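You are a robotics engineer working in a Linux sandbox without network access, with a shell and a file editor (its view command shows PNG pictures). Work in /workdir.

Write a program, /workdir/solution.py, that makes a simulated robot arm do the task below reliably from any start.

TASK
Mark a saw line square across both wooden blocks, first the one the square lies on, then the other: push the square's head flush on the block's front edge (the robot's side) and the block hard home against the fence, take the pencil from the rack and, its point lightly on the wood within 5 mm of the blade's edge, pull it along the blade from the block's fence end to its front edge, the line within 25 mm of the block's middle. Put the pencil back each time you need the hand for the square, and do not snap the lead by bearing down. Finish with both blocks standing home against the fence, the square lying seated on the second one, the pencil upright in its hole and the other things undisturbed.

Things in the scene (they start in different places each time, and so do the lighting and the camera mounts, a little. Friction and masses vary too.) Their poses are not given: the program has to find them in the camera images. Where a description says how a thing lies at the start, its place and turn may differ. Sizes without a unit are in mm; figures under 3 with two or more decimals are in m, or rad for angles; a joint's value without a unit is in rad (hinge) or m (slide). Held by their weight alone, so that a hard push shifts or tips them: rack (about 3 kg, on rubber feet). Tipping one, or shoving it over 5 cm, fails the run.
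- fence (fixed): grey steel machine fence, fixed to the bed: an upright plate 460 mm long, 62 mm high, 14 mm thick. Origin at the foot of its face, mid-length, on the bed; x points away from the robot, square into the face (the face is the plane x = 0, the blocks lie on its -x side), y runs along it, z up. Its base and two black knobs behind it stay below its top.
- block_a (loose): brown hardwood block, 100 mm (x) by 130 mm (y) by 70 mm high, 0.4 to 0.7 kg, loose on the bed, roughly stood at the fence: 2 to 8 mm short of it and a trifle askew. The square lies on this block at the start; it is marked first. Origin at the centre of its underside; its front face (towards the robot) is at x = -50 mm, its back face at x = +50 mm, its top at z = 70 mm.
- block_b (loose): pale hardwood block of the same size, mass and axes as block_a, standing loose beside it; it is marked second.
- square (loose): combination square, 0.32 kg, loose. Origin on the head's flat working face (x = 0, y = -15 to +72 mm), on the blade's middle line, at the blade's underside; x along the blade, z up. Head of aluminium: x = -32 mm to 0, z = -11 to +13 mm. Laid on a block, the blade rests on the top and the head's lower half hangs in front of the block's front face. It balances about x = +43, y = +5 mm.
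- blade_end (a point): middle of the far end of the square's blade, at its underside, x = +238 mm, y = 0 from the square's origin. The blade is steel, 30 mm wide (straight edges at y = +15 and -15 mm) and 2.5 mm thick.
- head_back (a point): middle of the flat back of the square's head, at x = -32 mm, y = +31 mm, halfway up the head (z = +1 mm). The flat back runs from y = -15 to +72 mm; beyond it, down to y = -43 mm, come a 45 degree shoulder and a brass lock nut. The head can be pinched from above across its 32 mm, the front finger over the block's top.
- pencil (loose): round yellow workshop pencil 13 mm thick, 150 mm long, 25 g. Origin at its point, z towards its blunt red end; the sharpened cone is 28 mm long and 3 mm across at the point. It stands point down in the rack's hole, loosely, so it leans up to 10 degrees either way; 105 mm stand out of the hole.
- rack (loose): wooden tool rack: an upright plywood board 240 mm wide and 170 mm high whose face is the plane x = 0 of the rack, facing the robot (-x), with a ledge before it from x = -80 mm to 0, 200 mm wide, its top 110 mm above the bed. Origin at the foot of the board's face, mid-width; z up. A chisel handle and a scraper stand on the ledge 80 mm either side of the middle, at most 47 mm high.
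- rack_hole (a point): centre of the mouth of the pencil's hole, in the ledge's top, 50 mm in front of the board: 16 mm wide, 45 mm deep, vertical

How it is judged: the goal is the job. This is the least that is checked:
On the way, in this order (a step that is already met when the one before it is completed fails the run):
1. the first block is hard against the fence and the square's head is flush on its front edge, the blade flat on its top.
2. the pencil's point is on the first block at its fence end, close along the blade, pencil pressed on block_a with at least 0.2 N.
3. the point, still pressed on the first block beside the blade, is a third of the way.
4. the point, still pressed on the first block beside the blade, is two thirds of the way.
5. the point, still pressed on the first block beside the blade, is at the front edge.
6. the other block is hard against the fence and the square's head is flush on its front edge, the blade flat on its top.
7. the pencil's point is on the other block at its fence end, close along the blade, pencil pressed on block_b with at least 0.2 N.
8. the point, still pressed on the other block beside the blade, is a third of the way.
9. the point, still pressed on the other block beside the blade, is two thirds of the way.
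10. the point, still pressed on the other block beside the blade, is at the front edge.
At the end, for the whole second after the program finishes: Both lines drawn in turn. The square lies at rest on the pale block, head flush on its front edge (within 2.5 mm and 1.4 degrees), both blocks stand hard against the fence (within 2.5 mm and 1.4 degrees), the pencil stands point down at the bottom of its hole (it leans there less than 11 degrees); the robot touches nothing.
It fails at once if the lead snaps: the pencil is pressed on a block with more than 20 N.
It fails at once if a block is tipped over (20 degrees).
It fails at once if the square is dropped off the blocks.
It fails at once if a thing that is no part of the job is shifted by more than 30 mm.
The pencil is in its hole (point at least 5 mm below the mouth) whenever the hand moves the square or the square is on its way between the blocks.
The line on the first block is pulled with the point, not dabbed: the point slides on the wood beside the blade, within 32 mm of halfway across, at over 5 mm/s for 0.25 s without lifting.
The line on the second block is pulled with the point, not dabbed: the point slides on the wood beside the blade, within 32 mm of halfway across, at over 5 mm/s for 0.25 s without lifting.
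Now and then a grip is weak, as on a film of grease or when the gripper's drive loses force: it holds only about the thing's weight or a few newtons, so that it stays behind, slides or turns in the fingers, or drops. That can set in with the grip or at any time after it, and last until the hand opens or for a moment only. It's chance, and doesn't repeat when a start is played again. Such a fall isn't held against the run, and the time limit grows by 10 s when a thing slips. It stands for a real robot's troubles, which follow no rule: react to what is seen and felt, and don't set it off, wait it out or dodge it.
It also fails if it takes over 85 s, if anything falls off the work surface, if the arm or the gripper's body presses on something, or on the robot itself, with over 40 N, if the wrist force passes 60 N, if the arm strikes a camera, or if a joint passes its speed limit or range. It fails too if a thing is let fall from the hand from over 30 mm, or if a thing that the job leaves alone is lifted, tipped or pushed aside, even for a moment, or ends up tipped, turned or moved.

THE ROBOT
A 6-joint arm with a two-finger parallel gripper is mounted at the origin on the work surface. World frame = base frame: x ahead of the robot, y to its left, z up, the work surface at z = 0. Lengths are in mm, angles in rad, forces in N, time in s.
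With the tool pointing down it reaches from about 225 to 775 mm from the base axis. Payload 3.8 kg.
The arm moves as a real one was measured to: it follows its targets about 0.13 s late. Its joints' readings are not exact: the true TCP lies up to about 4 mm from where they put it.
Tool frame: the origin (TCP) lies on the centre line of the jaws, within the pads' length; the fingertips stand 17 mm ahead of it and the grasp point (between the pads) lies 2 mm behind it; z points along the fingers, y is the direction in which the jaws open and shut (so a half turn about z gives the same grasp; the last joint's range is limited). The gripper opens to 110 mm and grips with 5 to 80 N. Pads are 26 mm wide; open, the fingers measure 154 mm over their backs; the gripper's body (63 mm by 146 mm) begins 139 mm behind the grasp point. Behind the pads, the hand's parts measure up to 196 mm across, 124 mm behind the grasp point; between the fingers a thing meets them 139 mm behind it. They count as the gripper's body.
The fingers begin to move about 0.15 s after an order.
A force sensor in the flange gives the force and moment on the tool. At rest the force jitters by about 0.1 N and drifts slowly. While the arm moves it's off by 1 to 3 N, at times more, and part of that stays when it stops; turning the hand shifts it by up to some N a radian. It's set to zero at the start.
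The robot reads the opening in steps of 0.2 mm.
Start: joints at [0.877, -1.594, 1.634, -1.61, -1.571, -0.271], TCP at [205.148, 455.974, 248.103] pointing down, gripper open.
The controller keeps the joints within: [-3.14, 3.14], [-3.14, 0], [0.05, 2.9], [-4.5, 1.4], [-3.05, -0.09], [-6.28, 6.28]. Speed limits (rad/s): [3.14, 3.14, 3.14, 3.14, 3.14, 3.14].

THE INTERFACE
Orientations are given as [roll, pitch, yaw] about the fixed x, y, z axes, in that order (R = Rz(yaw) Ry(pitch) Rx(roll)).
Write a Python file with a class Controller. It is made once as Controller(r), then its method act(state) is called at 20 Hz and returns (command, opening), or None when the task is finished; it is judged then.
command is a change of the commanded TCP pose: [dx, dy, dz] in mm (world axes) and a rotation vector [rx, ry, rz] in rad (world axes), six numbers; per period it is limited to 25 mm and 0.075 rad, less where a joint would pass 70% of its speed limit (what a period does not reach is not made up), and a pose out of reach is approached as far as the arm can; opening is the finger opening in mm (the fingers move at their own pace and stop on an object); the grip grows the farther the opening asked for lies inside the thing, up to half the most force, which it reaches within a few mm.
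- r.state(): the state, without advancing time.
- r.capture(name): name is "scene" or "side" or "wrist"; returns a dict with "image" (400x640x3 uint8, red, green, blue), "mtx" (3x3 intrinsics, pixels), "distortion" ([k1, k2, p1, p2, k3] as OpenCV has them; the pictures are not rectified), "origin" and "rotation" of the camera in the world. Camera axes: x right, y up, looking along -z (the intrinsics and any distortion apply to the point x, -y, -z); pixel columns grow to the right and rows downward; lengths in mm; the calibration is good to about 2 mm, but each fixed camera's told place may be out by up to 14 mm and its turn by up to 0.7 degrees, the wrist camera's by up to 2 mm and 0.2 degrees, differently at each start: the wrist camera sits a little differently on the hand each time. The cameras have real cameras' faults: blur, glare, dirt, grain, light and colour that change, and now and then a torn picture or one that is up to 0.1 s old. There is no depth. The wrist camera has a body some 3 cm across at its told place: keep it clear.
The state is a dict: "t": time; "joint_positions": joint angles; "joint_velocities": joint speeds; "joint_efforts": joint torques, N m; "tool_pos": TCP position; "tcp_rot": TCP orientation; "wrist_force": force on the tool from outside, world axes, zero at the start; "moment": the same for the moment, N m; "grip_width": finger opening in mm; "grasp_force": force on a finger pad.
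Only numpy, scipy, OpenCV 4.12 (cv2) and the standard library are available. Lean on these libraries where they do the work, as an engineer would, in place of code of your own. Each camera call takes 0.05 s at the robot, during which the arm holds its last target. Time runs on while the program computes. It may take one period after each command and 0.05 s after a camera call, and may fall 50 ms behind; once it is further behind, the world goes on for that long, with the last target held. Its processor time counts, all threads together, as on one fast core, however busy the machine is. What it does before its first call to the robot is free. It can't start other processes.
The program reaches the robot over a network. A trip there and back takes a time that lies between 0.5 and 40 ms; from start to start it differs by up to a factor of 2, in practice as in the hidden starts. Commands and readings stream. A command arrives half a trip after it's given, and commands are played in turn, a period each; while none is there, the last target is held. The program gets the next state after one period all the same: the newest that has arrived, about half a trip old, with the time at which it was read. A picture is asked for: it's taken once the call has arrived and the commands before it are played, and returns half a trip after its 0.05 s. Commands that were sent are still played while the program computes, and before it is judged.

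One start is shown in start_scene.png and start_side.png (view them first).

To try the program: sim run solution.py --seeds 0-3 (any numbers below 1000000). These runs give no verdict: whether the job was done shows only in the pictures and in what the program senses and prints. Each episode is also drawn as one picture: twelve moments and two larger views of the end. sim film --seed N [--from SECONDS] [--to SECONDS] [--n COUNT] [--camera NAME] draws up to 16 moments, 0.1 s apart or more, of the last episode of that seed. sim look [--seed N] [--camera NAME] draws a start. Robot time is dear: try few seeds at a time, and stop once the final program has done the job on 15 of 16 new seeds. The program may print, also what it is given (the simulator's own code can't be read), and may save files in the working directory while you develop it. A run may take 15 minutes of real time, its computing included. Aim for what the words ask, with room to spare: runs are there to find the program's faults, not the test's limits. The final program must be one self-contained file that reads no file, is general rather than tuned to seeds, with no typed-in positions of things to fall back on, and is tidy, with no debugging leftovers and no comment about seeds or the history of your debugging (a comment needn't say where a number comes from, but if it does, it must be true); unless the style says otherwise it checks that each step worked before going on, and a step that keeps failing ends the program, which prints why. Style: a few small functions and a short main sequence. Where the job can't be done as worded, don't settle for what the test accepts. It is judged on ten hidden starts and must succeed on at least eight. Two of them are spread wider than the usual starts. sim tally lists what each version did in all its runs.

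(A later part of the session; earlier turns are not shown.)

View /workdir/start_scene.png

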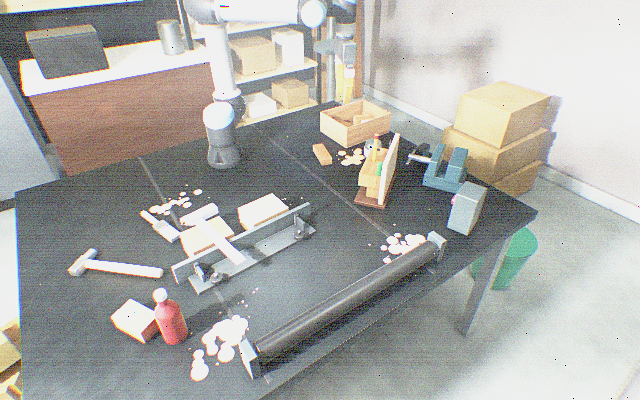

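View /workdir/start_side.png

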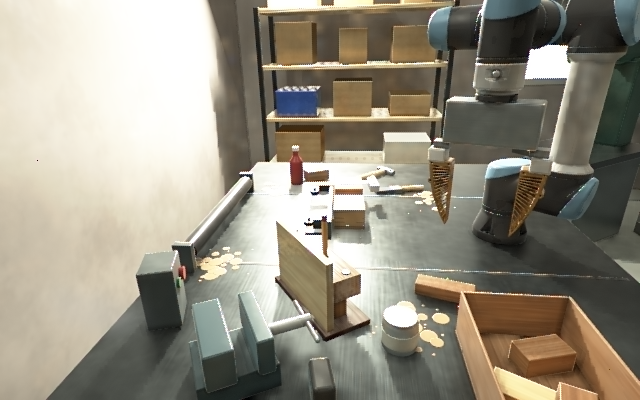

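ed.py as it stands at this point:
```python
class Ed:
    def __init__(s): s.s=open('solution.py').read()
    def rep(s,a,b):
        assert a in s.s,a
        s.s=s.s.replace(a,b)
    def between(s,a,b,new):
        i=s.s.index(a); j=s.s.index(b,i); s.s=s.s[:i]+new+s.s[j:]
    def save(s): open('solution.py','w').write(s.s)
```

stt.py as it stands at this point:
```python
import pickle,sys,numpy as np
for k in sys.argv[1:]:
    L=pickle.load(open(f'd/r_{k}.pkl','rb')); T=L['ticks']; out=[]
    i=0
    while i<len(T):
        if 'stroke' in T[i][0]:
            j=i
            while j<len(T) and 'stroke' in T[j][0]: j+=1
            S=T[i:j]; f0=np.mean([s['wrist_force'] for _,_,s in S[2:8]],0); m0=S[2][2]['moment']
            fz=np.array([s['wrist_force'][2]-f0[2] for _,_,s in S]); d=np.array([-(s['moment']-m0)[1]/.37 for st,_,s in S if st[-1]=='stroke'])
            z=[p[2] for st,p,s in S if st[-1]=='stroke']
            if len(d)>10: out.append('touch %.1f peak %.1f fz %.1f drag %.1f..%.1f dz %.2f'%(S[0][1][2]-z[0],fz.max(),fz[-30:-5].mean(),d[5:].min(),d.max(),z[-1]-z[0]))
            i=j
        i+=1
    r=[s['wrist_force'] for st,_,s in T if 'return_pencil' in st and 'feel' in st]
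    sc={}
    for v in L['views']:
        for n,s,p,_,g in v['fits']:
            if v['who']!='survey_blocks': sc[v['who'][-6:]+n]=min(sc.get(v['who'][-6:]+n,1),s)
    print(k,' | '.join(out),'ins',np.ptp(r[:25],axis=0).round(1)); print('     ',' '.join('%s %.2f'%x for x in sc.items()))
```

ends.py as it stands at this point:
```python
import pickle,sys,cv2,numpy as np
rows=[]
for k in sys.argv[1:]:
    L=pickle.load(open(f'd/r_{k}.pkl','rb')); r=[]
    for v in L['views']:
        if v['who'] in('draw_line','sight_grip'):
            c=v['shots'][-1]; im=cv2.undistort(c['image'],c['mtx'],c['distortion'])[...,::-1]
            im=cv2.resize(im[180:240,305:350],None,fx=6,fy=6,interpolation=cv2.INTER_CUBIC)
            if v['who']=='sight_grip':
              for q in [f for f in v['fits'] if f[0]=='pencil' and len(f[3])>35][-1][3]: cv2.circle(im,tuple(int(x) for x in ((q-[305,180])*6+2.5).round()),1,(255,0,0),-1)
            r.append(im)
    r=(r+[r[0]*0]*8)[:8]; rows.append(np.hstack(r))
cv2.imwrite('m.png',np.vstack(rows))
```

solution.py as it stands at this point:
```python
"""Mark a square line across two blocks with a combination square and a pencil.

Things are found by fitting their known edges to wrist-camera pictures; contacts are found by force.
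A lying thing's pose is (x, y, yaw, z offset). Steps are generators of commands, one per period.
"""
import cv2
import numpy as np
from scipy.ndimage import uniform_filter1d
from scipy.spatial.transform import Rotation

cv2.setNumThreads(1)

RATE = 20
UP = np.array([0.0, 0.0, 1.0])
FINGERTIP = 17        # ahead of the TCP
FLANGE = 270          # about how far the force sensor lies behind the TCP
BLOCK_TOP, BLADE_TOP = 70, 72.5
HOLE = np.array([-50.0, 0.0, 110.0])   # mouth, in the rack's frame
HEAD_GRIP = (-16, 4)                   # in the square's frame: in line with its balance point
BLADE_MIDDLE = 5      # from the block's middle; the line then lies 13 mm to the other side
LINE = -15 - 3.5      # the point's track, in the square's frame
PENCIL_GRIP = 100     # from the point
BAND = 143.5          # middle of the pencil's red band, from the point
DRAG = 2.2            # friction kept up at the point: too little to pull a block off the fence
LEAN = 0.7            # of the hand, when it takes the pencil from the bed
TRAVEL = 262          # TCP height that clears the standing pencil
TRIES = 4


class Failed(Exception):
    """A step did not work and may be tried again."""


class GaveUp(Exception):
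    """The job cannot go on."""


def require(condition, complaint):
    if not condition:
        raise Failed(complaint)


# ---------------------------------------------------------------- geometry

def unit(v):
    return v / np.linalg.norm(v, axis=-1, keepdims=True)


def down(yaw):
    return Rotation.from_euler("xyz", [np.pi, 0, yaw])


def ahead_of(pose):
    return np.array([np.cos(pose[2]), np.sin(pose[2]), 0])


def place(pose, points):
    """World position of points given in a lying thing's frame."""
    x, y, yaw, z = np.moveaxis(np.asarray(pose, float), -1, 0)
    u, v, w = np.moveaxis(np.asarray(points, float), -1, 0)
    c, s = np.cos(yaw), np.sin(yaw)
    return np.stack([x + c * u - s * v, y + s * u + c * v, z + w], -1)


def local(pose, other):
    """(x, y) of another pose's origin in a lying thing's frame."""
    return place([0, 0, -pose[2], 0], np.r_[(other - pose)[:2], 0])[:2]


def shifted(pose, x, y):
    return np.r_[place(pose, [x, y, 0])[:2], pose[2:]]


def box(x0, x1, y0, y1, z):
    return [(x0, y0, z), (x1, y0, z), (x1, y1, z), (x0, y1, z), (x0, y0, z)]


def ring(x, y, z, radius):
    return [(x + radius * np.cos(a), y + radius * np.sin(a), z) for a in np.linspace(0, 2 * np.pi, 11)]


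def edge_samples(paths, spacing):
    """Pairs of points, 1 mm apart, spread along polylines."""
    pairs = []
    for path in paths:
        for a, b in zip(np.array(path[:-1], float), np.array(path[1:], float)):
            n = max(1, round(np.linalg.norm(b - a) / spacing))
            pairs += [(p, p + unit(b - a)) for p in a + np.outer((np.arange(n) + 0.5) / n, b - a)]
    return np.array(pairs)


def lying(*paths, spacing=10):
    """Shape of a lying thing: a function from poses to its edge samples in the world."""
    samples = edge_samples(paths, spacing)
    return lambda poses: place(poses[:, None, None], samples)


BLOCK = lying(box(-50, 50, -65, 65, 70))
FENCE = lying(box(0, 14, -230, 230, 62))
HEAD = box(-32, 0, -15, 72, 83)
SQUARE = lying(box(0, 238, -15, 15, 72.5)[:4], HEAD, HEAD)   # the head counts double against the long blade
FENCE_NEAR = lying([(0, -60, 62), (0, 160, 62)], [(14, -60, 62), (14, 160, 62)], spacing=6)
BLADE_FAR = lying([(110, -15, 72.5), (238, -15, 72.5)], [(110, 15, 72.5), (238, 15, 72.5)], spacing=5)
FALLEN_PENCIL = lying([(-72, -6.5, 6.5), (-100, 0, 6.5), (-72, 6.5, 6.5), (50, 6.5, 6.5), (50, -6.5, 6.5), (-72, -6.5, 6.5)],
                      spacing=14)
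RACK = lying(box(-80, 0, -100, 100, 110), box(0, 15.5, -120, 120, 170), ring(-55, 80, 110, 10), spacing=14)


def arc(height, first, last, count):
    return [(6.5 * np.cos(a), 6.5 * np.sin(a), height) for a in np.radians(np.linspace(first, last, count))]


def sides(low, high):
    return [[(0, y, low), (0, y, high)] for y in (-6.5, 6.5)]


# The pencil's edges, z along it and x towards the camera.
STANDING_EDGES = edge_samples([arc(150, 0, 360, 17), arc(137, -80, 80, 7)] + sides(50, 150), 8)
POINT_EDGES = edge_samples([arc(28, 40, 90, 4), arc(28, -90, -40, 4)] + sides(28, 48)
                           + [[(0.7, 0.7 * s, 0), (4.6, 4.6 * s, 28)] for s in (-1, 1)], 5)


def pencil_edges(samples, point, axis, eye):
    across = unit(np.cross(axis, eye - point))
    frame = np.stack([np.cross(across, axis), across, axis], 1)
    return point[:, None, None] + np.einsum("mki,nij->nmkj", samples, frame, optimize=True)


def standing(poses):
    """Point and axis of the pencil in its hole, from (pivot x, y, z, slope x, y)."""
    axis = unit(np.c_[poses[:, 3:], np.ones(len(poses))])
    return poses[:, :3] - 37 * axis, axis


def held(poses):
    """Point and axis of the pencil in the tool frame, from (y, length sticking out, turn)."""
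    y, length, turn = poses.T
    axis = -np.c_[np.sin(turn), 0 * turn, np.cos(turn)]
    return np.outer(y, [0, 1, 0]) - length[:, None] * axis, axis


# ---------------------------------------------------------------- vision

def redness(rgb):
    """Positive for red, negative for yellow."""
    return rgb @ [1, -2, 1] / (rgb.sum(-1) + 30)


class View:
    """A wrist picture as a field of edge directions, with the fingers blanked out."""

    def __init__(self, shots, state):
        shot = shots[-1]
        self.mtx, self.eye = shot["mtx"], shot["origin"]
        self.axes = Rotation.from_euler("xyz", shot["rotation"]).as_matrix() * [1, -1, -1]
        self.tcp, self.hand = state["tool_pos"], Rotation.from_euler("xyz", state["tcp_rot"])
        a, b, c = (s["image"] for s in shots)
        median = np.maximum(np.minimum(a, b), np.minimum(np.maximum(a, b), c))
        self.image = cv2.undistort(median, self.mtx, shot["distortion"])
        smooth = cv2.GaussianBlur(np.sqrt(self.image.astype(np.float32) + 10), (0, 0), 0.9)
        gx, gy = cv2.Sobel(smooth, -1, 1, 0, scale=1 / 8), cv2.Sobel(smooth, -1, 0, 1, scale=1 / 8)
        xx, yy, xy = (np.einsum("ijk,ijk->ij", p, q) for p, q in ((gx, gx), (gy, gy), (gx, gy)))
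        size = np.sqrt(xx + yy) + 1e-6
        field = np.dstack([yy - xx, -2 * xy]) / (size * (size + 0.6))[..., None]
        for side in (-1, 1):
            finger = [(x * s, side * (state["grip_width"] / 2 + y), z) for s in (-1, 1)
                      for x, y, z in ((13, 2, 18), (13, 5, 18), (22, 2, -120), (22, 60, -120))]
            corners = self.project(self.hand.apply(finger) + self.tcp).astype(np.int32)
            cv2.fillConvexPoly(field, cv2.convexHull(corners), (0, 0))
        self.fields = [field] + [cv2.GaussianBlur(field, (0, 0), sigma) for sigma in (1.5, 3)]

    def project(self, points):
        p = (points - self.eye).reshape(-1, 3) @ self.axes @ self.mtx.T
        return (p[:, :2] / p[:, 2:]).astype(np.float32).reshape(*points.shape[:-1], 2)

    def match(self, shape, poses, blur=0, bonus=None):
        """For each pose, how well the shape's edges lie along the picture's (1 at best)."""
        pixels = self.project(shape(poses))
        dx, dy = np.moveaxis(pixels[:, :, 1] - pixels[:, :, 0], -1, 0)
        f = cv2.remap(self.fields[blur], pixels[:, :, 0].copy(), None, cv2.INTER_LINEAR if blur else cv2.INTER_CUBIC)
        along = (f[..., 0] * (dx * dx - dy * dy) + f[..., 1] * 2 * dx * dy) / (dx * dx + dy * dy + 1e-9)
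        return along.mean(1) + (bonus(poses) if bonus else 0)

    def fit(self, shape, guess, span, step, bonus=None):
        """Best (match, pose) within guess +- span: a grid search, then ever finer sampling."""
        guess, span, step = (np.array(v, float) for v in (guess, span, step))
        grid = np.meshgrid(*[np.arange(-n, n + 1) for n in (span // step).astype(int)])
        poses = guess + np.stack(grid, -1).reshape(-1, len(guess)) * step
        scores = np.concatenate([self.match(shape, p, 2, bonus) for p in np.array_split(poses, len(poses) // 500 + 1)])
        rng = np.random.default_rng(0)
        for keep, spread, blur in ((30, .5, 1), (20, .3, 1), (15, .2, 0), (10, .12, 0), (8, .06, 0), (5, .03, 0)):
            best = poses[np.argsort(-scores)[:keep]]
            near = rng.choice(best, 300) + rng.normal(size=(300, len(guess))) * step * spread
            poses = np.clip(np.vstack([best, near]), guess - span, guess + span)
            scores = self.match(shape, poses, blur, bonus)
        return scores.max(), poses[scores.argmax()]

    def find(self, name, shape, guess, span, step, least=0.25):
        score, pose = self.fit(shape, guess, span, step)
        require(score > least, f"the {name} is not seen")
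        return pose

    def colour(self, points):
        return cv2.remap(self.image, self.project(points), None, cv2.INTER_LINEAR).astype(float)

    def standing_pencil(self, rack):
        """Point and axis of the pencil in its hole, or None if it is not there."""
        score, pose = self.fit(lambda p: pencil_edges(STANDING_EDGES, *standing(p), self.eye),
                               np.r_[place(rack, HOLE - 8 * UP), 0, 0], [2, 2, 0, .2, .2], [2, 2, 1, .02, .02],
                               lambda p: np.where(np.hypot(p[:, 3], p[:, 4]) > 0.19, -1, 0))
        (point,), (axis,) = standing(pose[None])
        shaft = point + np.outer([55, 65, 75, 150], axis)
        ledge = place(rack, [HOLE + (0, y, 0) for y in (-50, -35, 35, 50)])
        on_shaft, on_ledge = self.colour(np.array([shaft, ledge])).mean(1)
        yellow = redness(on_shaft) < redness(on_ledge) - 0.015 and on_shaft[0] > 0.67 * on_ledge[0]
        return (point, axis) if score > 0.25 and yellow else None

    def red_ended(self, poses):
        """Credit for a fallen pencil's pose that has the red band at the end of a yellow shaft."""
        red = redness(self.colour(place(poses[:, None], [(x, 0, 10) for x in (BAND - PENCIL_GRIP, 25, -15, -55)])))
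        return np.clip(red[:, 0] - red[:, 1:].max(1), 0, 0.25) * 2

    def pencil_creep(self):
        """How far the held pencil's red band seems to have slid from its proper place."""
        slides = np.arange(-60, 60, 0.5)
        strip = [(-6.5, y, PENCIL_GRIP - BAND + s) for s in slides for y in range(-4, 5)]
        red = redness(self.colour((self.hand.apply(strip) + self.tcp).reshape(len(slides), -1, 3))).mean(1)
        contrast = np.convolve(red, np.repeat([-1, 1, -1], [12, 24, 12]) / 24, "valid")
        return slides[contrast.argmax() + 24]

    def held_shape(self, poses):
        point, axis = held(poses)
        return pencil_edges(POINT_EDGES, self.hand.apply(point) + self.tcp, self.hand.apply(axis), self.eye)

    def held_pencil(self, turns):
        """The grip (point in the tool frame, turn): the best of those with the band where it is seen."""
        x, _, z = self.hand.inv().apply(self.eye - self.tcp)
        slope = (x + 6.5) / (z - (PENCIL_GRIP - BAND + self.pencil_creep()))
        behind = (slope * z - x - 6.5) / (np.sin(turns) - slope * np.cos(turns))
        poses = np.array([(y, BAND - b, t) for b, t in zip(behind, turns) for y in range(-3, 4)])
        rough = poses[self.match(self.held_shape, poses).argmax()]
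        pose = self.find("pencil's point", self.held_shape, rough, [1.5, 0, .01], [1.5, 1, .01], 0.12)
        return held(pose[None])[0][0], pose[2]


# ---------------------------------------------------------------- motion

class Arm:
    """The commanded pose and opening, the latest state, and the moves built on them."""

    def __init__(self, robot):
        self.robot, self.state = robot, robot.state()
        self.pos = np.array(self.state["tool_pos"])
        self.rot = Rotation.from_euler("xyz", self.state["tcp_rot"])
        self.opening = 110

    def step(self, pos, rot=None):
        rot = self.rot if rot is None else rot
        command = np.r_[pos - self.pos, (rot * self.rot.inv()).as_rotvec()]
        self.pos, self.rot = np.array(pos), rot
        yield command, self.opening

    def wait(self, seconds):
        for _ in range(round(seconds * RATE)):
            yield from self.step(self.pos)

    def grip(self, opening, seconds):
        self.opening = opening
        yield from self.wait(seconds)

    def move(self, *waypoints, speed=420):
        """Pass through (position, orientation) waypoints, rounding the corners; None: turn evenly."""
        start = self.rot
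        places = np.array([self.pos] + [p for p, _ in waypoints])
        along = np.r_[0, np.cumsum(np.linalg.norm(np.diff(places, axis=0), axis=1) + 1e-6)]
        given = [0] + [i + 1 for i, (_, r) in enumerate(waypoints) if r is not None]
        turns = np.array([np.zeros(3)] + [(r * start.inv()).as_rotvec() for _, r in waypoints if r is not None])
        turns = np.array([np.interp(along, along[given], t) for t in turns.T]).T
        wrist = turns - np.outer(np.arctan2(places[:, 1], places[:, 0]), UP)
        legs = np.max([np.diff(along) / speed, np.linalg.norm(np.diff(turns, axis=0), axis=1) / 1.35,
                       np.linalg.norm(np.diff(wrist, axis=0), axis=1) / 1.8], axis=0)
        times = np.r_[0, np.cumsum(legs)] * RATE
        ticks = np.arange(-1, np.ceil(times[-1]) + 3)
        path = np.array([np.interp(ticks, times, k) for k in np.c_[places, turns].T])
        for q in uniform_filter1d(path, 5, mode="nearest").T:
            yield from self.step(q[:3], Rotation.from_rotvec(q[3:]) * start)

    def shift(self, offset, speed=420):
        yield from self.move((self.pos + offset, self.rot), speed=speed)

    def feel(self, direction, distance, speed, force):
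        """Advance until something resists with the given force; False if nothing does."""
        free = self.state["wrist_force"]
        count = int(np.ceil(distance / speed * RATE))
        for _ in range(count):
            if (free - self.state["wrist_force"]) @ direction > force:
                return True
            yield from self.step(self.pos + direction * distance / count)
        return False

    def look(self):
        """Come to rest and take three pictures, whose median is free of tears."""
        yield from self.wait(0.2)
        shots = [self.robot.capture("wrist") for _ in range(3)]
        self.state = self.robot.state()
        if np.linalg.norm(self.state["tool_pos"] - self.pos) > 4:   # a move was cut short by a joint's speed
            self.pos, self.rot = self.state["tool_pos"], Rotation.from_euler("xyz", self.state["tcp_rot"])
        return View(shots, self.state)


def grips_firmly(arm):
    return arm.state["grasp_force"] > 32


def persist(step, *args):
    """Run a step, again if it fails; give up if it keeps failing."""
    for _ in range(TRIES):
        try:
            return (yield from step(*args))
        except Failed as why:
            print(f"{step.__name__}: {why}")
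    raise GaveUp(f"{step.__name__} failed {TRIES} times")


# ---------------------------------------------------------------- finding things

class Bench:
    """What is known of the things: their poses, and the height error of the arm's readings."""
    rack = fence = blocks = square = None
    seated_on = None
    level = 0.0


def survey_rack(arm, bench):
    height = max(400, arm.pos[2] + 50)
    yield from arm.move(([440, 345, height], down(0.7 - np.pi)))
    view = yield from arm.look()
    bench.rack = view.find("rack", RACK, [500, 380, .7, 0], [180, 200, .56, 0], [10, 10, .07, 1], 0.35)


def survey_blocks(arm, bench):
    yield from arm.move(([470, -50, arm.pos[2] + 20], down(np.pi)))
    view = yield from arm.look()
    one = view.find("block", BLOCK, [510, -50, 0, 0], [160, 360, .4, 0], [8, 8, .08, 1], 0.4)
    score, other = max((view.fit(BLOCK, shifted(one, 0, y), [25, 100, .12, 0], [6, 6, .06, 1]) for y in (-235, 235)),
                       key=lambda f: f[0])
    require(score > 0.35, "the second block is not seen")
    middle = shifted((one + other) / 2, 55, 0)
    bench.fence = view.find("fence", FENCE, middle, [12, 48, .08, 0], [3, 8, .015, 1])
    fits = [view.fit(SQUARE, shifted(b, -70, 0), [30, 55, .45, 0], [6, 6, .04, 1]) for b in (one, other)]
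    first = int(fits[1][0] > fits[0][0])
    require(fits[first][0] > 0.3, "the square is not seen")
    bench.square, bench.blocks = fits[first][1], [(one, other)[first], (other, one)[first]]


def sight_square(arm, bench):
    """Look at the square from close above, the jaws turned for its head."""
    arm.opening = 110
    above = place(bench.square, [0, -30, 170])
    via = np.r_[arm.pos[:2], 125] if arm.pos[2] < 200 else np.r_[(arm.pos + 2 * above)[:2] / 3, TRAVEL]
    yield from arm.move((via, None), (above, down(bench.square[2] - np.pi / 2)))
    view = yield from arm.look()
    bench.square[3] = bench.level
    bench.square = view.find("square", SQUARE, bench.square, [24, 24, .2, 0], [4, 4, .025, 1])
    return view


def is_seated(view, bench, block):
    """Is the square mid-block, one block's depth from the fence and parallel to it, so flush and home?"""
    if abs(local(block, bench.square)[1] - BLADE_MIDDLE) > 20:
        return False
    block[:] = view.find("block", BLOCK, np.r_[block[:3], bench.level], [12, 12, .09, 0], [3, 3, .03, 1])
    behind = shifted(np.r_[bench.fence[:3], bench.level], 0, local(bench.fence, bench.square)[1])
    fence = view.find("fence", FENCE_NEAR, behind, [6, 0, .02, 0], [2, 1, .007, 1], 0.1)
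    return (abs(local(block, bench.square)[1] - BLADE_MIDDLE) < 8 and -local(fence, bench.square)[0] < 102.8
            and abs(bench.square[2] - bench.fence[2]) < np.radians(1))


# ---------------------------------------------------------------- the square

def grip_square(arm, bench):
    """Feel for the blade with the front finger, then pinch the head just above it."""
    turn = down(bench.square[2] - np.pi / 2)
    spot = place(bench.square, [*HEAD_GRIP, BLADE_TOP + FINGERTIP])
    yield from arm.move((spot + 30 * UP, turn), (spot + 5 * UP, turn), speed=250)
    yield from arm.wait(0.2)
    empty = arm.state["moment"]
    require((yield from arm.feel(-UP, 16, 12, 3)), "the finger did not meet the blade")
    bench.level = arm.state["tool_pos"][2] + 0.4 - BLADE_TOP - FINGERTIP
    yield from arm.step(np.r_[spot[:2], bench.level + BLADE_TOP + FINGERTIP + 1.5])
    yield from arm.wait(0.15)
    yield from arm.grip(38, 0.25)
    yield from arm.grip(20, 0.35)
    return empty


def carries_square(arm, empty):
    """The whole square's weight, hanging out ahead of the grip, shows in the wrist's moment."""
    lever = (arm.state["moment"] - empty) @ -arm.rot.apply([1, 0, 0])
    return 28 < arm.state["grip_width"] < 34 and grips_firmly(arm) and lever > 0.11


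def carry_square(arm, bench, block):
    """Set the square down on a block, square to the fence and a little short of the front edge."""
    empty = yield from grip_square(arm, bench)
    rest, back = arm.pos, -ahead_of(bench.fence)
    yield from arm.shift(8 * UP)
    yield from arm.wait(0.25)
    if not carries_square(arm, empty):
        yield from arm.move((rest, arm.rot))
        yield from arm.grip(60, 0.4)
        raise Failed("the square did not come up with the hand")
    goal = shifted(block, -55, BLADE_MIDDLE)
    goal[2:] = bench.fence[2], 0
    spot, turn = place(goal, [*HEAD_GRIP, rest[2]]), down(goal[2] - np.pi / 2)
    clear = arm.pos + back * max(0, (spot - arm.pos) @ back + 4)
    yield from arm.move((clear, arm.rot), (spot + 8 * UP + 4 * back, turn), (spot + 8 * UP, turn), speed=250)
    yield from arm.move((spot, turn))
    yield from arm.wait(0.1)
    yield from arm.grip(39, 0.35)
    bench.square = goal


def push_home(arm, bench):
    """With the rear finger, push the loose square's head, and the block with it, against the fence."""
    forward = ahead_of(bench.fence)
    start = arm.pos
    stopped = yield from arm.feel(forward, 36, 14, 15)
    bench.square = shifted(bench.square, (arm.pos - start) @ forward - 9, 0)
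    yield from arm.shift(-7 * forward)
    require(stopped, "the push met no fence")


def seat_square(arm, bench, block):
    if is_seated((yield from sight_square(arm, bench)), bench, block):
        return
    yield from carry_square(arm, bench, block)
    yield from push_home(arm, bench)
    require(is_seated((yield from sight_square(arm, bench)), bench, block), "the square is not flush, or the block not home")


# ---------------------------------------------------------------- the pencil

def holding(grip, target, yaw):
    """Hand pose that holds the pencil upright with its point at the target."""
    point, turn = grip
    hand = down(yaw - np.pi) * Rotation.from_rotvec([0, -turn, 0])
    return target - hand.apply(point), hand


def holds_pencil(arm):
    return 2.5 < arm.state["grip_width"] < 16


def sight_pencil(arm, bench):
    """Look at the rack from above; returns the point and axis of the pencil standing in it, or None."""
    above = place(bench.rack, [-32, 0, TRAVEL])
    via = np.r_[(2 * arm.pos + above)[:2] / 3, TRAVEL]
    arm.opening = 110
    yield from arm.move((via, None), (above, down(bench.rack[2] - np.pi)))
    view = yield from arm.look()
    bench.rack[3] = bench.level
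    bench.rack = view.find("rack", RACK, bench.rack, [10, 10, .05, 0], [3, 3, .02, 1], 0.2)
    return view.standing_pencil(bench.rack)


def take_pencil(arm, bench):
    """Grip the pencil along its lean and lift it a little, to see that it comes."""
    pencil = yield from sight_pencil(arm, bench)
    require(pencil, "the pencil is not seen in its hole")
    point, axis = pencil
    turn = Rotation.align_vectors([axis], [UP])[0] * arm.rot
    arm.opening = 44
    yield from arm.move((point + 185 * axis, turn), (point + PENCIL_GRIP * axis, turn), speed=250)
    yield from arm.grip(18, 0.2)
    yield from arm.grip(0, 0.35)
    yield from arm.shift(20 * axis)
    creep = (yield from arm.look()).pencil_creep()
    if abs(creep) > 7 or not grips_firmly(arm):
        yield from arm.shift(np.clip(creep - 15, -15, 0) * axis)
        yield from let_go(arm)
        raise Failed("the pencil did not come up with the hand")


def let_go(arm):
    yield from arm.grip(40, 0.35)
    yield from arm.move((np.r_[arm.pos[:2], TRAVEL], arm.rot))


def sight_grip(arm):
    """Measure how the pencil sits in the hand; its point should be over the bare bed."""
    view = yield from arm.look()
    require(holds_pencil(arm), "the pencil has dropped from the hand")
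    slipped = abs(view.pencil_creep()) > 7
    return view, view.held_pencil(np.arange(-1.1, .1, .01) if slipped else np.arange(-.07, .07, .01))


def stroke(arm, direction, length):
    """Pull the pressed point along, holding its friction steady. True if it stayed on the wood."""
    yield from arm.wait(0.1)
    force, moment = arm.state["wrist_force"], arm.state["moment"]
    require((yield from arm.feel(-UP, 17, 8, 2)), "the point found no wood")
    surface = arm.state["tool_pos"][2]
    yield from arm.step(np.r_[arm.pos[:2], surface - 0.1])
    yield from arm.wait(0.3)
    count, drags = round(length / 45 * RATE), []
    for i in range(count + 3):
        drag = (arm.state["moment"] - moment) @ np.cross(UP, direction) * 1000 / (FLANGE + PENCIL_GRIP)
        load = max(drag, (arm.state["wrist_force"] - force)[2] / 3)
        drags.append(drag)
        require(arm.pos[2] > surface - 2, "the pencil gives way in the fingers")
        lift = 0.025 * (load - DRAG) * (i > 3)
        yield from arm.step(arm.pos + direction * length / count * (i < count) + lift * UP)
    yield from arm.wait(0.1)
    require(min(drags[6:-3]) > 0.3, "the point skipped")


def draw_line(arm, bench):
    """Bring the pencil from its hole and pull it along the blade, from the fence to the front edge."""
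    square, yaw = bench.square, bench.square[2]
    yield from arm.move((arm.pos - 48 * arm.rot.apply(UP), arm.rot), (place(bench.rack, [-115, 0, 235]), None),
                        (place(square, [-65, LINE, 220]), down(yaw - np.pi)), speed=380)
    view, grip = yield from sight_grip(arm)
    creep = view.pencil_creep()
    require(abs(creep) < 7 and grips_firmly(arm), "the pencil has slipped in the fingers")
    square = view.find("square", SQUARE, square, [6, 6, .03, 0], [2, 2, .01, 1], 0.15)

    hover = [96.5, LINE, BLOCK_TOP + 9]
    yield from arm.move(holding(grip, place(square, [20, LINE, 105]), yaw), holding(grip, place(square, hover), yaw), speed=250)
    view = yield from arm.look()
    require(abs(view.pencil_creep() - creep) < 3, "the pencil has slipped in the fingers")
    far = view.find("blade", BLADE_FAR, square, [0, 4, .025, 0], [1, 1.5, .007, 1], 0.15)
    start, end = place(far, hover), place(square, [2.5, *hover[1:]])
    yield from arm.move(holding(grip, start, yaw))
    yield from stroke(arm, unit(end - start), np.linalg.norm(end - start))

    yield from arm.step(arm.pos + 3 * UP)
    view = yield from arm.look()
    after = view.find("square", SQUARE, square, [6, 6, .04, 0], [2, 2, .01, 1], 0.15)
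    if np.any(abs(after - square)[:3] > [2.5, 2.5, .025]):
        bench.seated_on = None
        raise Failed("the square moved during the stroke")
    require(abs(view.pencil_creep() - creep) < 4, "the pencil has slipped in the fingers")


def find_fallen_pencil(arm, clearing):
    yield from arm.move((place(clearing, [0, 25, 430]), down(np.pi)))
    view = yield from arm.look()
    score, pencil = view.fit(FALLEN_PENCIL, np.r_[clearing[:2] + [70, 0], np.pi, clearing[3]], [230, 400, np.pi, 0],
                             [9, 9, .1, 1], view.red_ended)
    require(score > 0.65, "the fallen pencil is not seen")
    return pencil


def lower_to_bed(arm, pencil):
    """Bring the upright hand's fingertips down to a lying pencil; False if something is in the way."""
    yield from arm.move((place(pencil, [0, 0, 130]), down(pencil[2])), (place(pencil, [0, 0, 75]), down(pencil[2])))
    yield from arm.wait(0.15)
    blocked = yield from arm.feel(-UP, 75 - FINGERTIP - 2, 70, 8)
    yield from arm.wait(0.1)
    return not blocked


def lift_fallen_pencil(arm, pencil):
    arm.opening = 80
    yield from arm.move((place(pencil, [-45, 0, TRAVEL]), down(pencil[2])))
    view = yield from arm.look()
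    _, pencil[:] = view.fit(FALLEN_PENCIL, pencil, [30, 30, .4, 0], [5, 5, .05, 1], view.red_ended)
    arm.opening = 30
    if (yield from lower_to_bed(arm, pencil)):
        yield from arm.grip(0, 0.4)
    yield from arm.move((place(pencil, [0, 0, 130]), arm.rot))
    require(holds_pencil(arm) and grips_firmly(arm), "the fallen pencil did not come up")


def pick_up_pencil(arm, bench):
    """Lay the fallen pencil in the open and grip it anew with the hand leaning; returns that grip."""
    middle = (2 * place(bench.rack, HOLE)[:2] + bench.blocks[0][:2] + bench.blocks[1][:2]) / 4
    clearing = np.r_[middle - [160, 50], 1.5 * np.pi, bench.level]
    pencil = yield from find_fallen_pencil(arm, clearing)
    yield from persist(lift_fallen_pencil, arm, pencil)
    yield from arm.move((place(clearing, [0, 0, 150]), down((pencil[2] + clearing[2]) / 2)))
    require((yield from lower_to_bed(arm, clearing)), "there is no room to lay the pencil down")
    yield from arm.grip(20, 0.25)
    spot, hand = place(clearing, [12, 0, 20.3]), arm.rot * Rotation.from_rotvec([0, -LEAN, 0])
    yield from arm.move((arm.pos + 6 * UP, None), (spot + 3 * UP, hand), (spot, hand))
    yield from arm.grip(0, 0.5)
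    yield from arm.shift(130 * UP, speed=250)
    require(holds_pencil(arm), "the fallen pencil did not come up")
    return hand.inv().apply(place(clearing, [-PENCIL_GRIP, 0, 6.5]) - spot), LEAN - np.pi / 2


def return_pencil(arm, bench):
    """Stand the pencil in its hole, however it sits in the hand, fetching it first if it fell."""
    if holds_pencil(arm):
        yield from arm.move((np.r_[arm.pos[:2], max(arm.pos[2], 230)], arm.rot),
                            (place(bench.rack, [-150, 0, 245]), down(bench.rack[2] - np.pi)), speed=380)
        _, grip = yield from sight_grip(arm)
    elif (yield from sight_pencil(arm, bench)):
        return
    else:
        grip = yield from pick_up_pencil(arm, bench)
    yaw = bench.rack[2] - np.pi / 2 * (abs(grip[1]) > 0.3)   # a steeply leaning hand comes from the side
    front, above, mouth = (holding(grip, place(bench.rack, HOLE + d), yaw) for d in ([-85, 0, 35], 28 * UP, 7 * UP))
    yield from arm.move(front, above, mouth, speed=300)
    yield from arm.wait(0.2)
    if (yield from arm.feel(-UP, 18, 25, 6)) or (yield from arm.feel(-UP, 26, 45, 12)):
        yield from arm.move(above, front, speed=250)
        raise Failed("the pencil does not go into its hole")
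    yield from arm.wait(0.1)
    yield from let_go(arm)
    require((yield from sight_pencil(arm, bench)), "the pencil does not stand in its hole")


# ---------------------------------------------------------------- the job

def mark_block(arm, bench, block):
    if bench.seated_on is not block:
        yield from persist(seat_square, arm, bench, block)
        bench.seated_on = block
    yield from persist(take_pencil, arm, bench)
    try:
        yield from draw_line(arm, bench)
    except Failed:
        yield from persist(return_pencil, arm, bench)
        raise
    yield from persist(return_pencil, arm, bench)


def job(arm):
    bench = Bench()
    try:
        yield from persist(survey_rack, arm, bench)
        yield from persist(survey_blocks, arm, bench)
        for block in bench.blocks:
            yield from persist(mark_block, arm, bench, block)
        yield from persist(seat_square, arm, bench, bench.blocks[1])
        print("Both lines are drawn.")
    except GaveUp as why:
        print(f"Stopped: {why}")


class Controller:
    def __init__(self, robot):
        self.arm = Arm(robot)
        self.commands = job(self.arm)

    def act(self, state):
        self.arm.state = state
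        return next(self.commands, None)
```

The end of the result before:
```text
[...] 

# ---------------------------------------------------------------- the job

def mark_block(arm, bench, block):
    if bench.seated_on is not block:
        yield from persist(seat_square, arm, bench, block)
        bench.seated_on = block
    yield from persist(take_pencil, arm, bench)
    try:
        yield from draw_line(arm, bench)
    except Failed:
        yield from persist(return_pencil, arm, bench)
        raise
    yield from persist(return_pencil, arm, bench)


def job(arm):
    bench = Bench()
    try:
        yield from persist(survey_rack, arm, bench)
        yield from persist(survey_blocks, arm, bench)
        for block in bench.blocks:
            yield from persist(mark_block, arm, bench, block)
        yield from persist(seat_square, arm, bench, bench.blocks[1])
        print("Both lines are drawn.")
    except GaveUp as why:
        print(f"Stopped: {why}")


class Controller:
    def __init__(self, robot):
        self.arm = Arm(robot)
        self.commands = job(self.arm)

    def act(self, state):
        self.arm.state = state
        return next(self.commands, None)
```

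```bash
cd /workdir; python3 - <<'E'
from ed import Ed
e=Ed()
e.between("FALLEN_PENCIL = ","RACK = lying",'''FALLEN_PENCIL = lying(box(-72, 50, -6.5, 6.5, 6.5)[:4], [(-72, -6.5, 6.5), (-100, 0, 6.5), (-72, 6.5, 6.5)],
                      spacing=14)   # origin where it is gripped, x towards its red end
''')
e.rep('''    require(is_seated((yield from sight_square(arm, bench)), bench, block), "the square is not flush, or the block not home")''','''    view = yield from sight_square(arm, bench)
    require(is_seated(view, bench, block), "the square is not flush, or the block not home")''')
e.rep('''    if is_seated((yield from sight_square(arm, bench)), bench, block):''','''    view = yield from sight_square(arm, bench)
    if is_seated(view, bench, block):''')
e.rep('''yaw), holding(grip, place(square, hover), yaw), speed=250)''','''yaw),
                        holding(grip, place(square, hover), yaw), speed=250)''')
e.rep('''"""Pull the pressed point along, holding its friction steady. True if it stayed on the wood."""''','''"""Set the point on the wood and pull it along, holding its friction (read from the moment) steady."""''')
e.rep('''    yield from stroke(arm, unit''','''    bench.seated_on = None   # a stroke that goes wrong may shift the square
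    yield from stroke(arm, unit''')
e.rep('''    if np.any(abs(after - square)[:3] > [2.5, 2.5, .025]):
        bench.seated_on = None
        raise Failed("the square moved during the stroke")
''','''    require(np.all(abs(after - square)[:3] < [2.5, 2.5, .025]), "the square moved during the stroke")
''')
e.rep('''    """Feel for the blade with the front finger, then pinch the head just above it."""''','''    """Feel for the blade with the front finger, then pinch the head; returns the empty hand's moment."""''')
e.rep('''def survey_rack(arm, bench):
''','''def survey_rack(arm, bench):
    """Search the left of the bed for the rack, from higher up at each try."""
''')
e.rep('''def survey_blocks(arm, bench):
''','''def survey_blocks(arm, bench):
    """Search the bed ahead for the blocks, the fence and the square; its block comes first."""
''')
e.save()
E
awk 'length>120{print FILENAME": "FNR": "length}' solution.py; cat solution.py drop_tail.py dev_tail.py > devdrop.py; sim run devdrop.py --seeds 1-3
```

```text
seed 1: ran (34.88 s, 1.39 s of it while the program computed)
  peaks (forces smoothed over 0.04 s; joint_speed as a share of its limit): {'wrist_N': 5.1, 'joint_speed': 0.64}
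  printed:
    [11.1] dropped
    [33.5] recovered
    [33.5] log 686961_305635
seed 2: ran (27.79 s, 3.45 s of it while the program computed)
  peaks (forces smoothed over 0.04 s; joint_speed as a share of its limit): {'wrist_N': 3.95, 'joint_speed': 0.35}
  printed:
    [11.0] dropped
    [14.0] return_pencil: the fallen pencil is not seen
    [18.0] return_pencil: the fallen pencil is not seen
    [21.9] return_pencil: the fallen pencil is not seen
    [25.8] return_pencil: the fallen pencil is not seen
    [25.8] return_pencil failed 4 times
    [25.8] log 72716c_199341
seed 3: ran (31.62 s, 1.39 s of it while the program computed)
  peaks (forces smoothed over 0.04 s; joint_speed as a share of its limit): {'wrist_N': 4.15, 'joint_speed': 0.6}
  printed:
    [11.0] dropped
    [30.2] recovered
    [30.2] log 54504f_422800
seed 1 drawn, picture: /workdir/pics/film_34_1.png
seed 2 drawn, picture: /workdir/pics/film_34_2.png
seed 3 drawn, picture: /workdir/pics/film_34_3.png
3 run
```

```bash
cd /workdir; python3 rep.py 72716c_199341 fits | sed -n 5,6p;  python3 rep.py 72716c_199341 pics 5; cp m.png m0.png; python3 rep.py 686961_305635 pics 7; cp m.png m1.png; python3 rep.py 54504f_422800 pics 7; python3 -c "
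import cv2,numpy as np
cv2.imwrite('m.png',np.hstack([cv2.imread(f)[:,:640] for f in ('m0.png','m1.png','m.png')]))"
```

View /workdir/m.png

```text
4 12.3 sight_pencil rack 0.57 576.6 331.4 0.645 -1.6 | pencil 0.27 538.7 303.3 100.4 0.150 0.116
5 14.0 find_fallen_pencil fallen 0.57 288.4 168.1 5.5 -1.6
```

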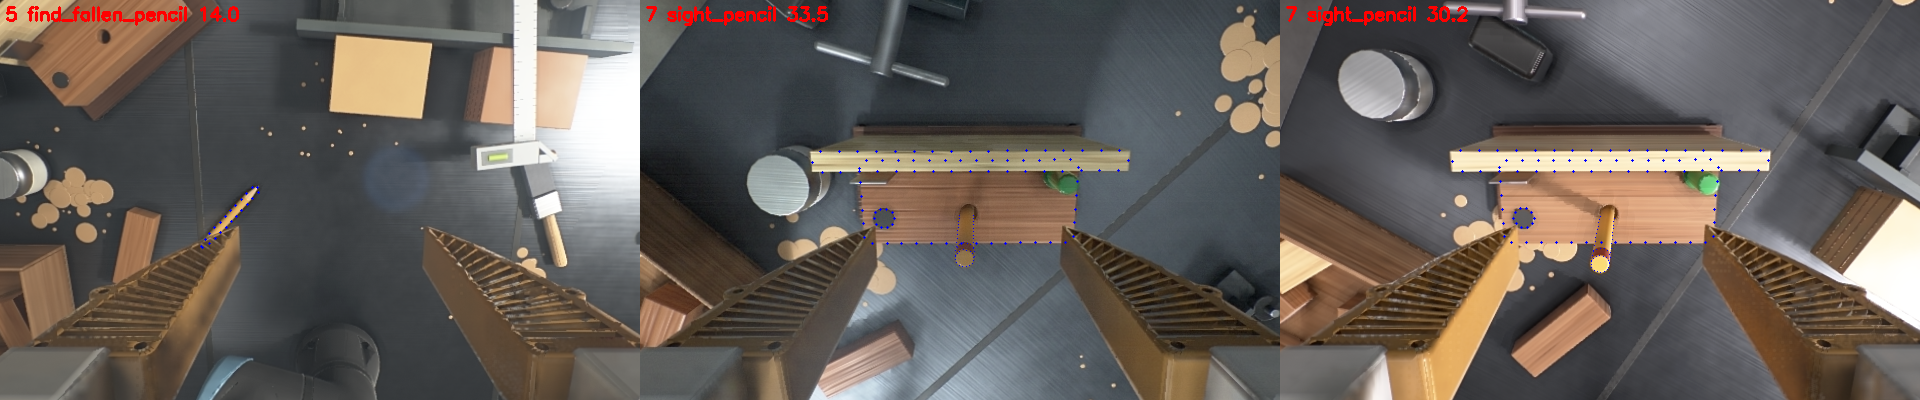

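```bash
cd /workdir; python3 - <<'E'
from ed import Ed
e=Ed()
e.between("def find_fallen_pencil(","def lower_to_bed(",'''def find_fallen_pencil(arm, clearing):
    """Search the bed from several places, since the fingers hide part of each picture."""
    for offset in ([25, 0], [-50, 90], [130, -60]):
        spot = clearing[:2] + offset
        yield from arm.move((np.r_[spot, 430], down(np.pi)))
        view = yield from arm.look()
        score, pencil = view.fit(FALLEN_PENCIL, np.r_[spot + [45, 0], np.pi, clearing[3]], [200, 400, np.pi, 0],
                                 [9, 9, .1, 1], view.red_ended)
        if score > 0.75:
            return pencil
    raise Failed("the fallen pencil is not seen")


''')
e.save()
E
cat solution.py drop_tail.py dev_tail.py > devdrop.py; sim run devdrop.py --seeds 2 | grep -v drawn,; cat solution.py dev_tail.py > dev.py; sim run dev.py --seeds 100-103 | grep -v drawn, | tee o.txt; K=$(grep -o 'log .*' o.txt | cut -c5-); python3 stt.py $K; sed -i 's/len(f\[3\])>35/True/' ends.py; python3 ends.py $K; sed -i '/^    v=\[v for v in V if/,$d' t6.py; python3 t6.py $K | cut -c1-60
```

View /workdir/m.png

```text
seed 2: ran (35.17 s, 1.32 s of it while the program computed)
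  peaks (forces smoothed over 0.04 s; joint_speed as a share of its limit): {'wrist_N': 6.54, 'joint_speed': 0.59}
  printed:
    [8.2] take_pencil: the pencil did not come up with the hand
    [14.6] dropped
    [33.8] recovered
    [33.8] log 72716c_484347
1 run
seed 100: ran (58.33 s, 1.12 s of it while the program computed)
  peaks (forces smoothed over 0.04 s; joint_speed as a share of its limit): {'wrist_N': 26.77, 'joint_speed': 0.49}
  printed:
    [56.9] Both lines are drawn.
    [56.9] log 555150_113886
seed 101: ran (60.28 s, 1.15 s of it while the program computed)
  peaks (forces smoothed over 0.04 s; joint_speed as a share of its limit): {'wrist_N': 28.38, 'joint_speed': 0.61}
  printed:
    [58.8] Both lines are drawn.
    [58.8] log 67675b_733222
seed 102: ran (69.38 s, 1.12 s of it while the program computed)
  peaks (forces smoothed over 0.04 s; joint_speed as a share of its limit): {'wrist_N': 23.36, 'joint_speed': 0.5}
  printed:
    [29.9] mark_block: the pencil has slipped in the fingers
    [55.1] seat_square: the square did not come up with the hand
    [59.5] seat_square: the square did not come up with the hand
    [63.8] seat_square: the square did not come up with the hand
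    [68.0] seat_square: the square did not come up with the hand
    [68.0] Stopped: seat_square failed 4 times
    [68.0] log 4b4947_612509
seed 103: ran (54.98 s, 1.03 s of it while the program computed)
  peaks (forces smoothed over 0.04 s; joint_speed as a share of its limit): {'wrist_N': 25.39, 'joint_speed': 0.54}
  printed:
    [17.4] take_pencil: the pencil did not come up with the hand
    [40.7] seat_square: the square did not come up with the hand
    [45.0] seat_square: the square did not come up with the hand
    [49.3] seat_square: the square did not come up with the hand
    [53.6] seat_square: the square did not come up with the hand
    [53.6] Stopped: seat_square failed 4 times
    [53.6] log 696661_438880
4 run
555150_113886 touch 11.1 peak 5.9 fz 1.5 drag 1.7..2.4 dz -0.04 | touch 7.9 peak 5.9 fz 1.2 drag 1.8..2.4 dz 0.02 ins [0.8 1.4 1.1]
      y_rackrack 0.75 squaresquare 0.72 squareblock 0.51 squarefence 0.31 pencilrack 0.54 pencilpencil 0.57 t_grippencil 0.50 t_gripsquare 0.50 w_lineblade 0.87 w_linesquare 0.52
67675b_733222 touch 11.9 peak 5.8 fz 1.8 drag 1.5..2.4 dz -0.10 | touch 11.1 peak 5.6 fz 1.5 drag 1.7..2.4 dz -0.01 ins [1.5 1.  1.3]
      y_rackrack 0.82 squaresquare 0.79 squareblock 0.55 squarefence 0.37 pencilrack 0.55 pencilpencil 0.58 t_grippencil 0.68 t_gripsquare 0.52 w_lineblade 0.88 w_linesquare 0.50
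4b4947_612509 touch 11.2 peak 5.2 fz 1.5 drag 1.4..2.4 dz -0.14 | touch 9.6 peak 5.0 fz 1.6 drag 1.1..2.4 dz -0.21 ins [1.2 0.9 1.2]
      y_rackrack 0.62 squaresquare 0.73 squareblock 0.37 squarefence 0.25 pencilrack 0.54 pencilpencil 0.54 t_grippencil 0.41 t_gripsquare 0.48 w_lineblade 0.81 w_linesquare 0.45
696661_438880 touch 7.6 peak 5.0 fz 1.7 drag 1.4..2.4 dz -0.13 ins [0.8 0.9 1. ]
      y_rackrack 0.63 squaresquare 0.81 squareblock 0.51 squarefence 0.30 pencilrack 0.50 pencilpencil 0.57 t_grippencil 0.49 t_gripsquare 0.55 w_lineblade 0.88 w_linesquare 0.57
555150_113886
  seat gap 25.3 new 25.1 (0.31) yaw 12.82 aside 3.3
  seat gap 2.4 new 1.4 (0.32) yaw 0.13 aside 3.6
  line: end tip [  2.38 -18.72] front-vs-end -0.22 oldhover-
  seat gap 1.2 new 1.2 (0.36) yaw -0.01 aside 5.2
  line: end tip [  2.52 -19.31] front-vs-end -0.82 oldhover-
  seat gap 1.4 new 1.5 (0.36) yaw -0.25 aside 6.3
67675b_733222
  seat gap 28.0 new 28.0 (0.49) yaw -1.07 aside 5.8
  seat gap 1.5 new 1.5 (0.37) yaw -0.40 aside 4.8
  line: end tip [  2.35 -18.53] front-vs-end -0.03 oldhover-
  seat gap 1.8 new 1.9 (0.41) yaw 0.29 aside 5.1
  line: end tip [  2.32 -18.27] front-vs-end 0.21 oldhover-v
  seat gap 1.8 new 1.8 (0.39) yaw 0.40 aside 4.7
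4b4947_612509
  seat gap 24.5 new 24.5 (0.34) yaw 11.02 aside 8.6
  seat gap -0.1 new -0.1 (0.26) yaw -0.06 aside 4.6
  line: end tip [  2.47 -19.12] front-vs-end -0.63 oldhover-
  seat gap -0.1 new -0.1 (0.25) yaw 0.11 aside 4.0
  line: end tip [  2.32 -18.73] front-vs-end -0.25 oldhover-
696661_438880
  seat gap 28.4 new 28.5 (0.43) yaw 3.92 aside 3.2
  seat gap 1.0 new 0.9 (0.30) yaw 0.12 aside 5.3
  line: end tip [  2.27 -18.85] front-vs-end -0.38 oldhover-
```

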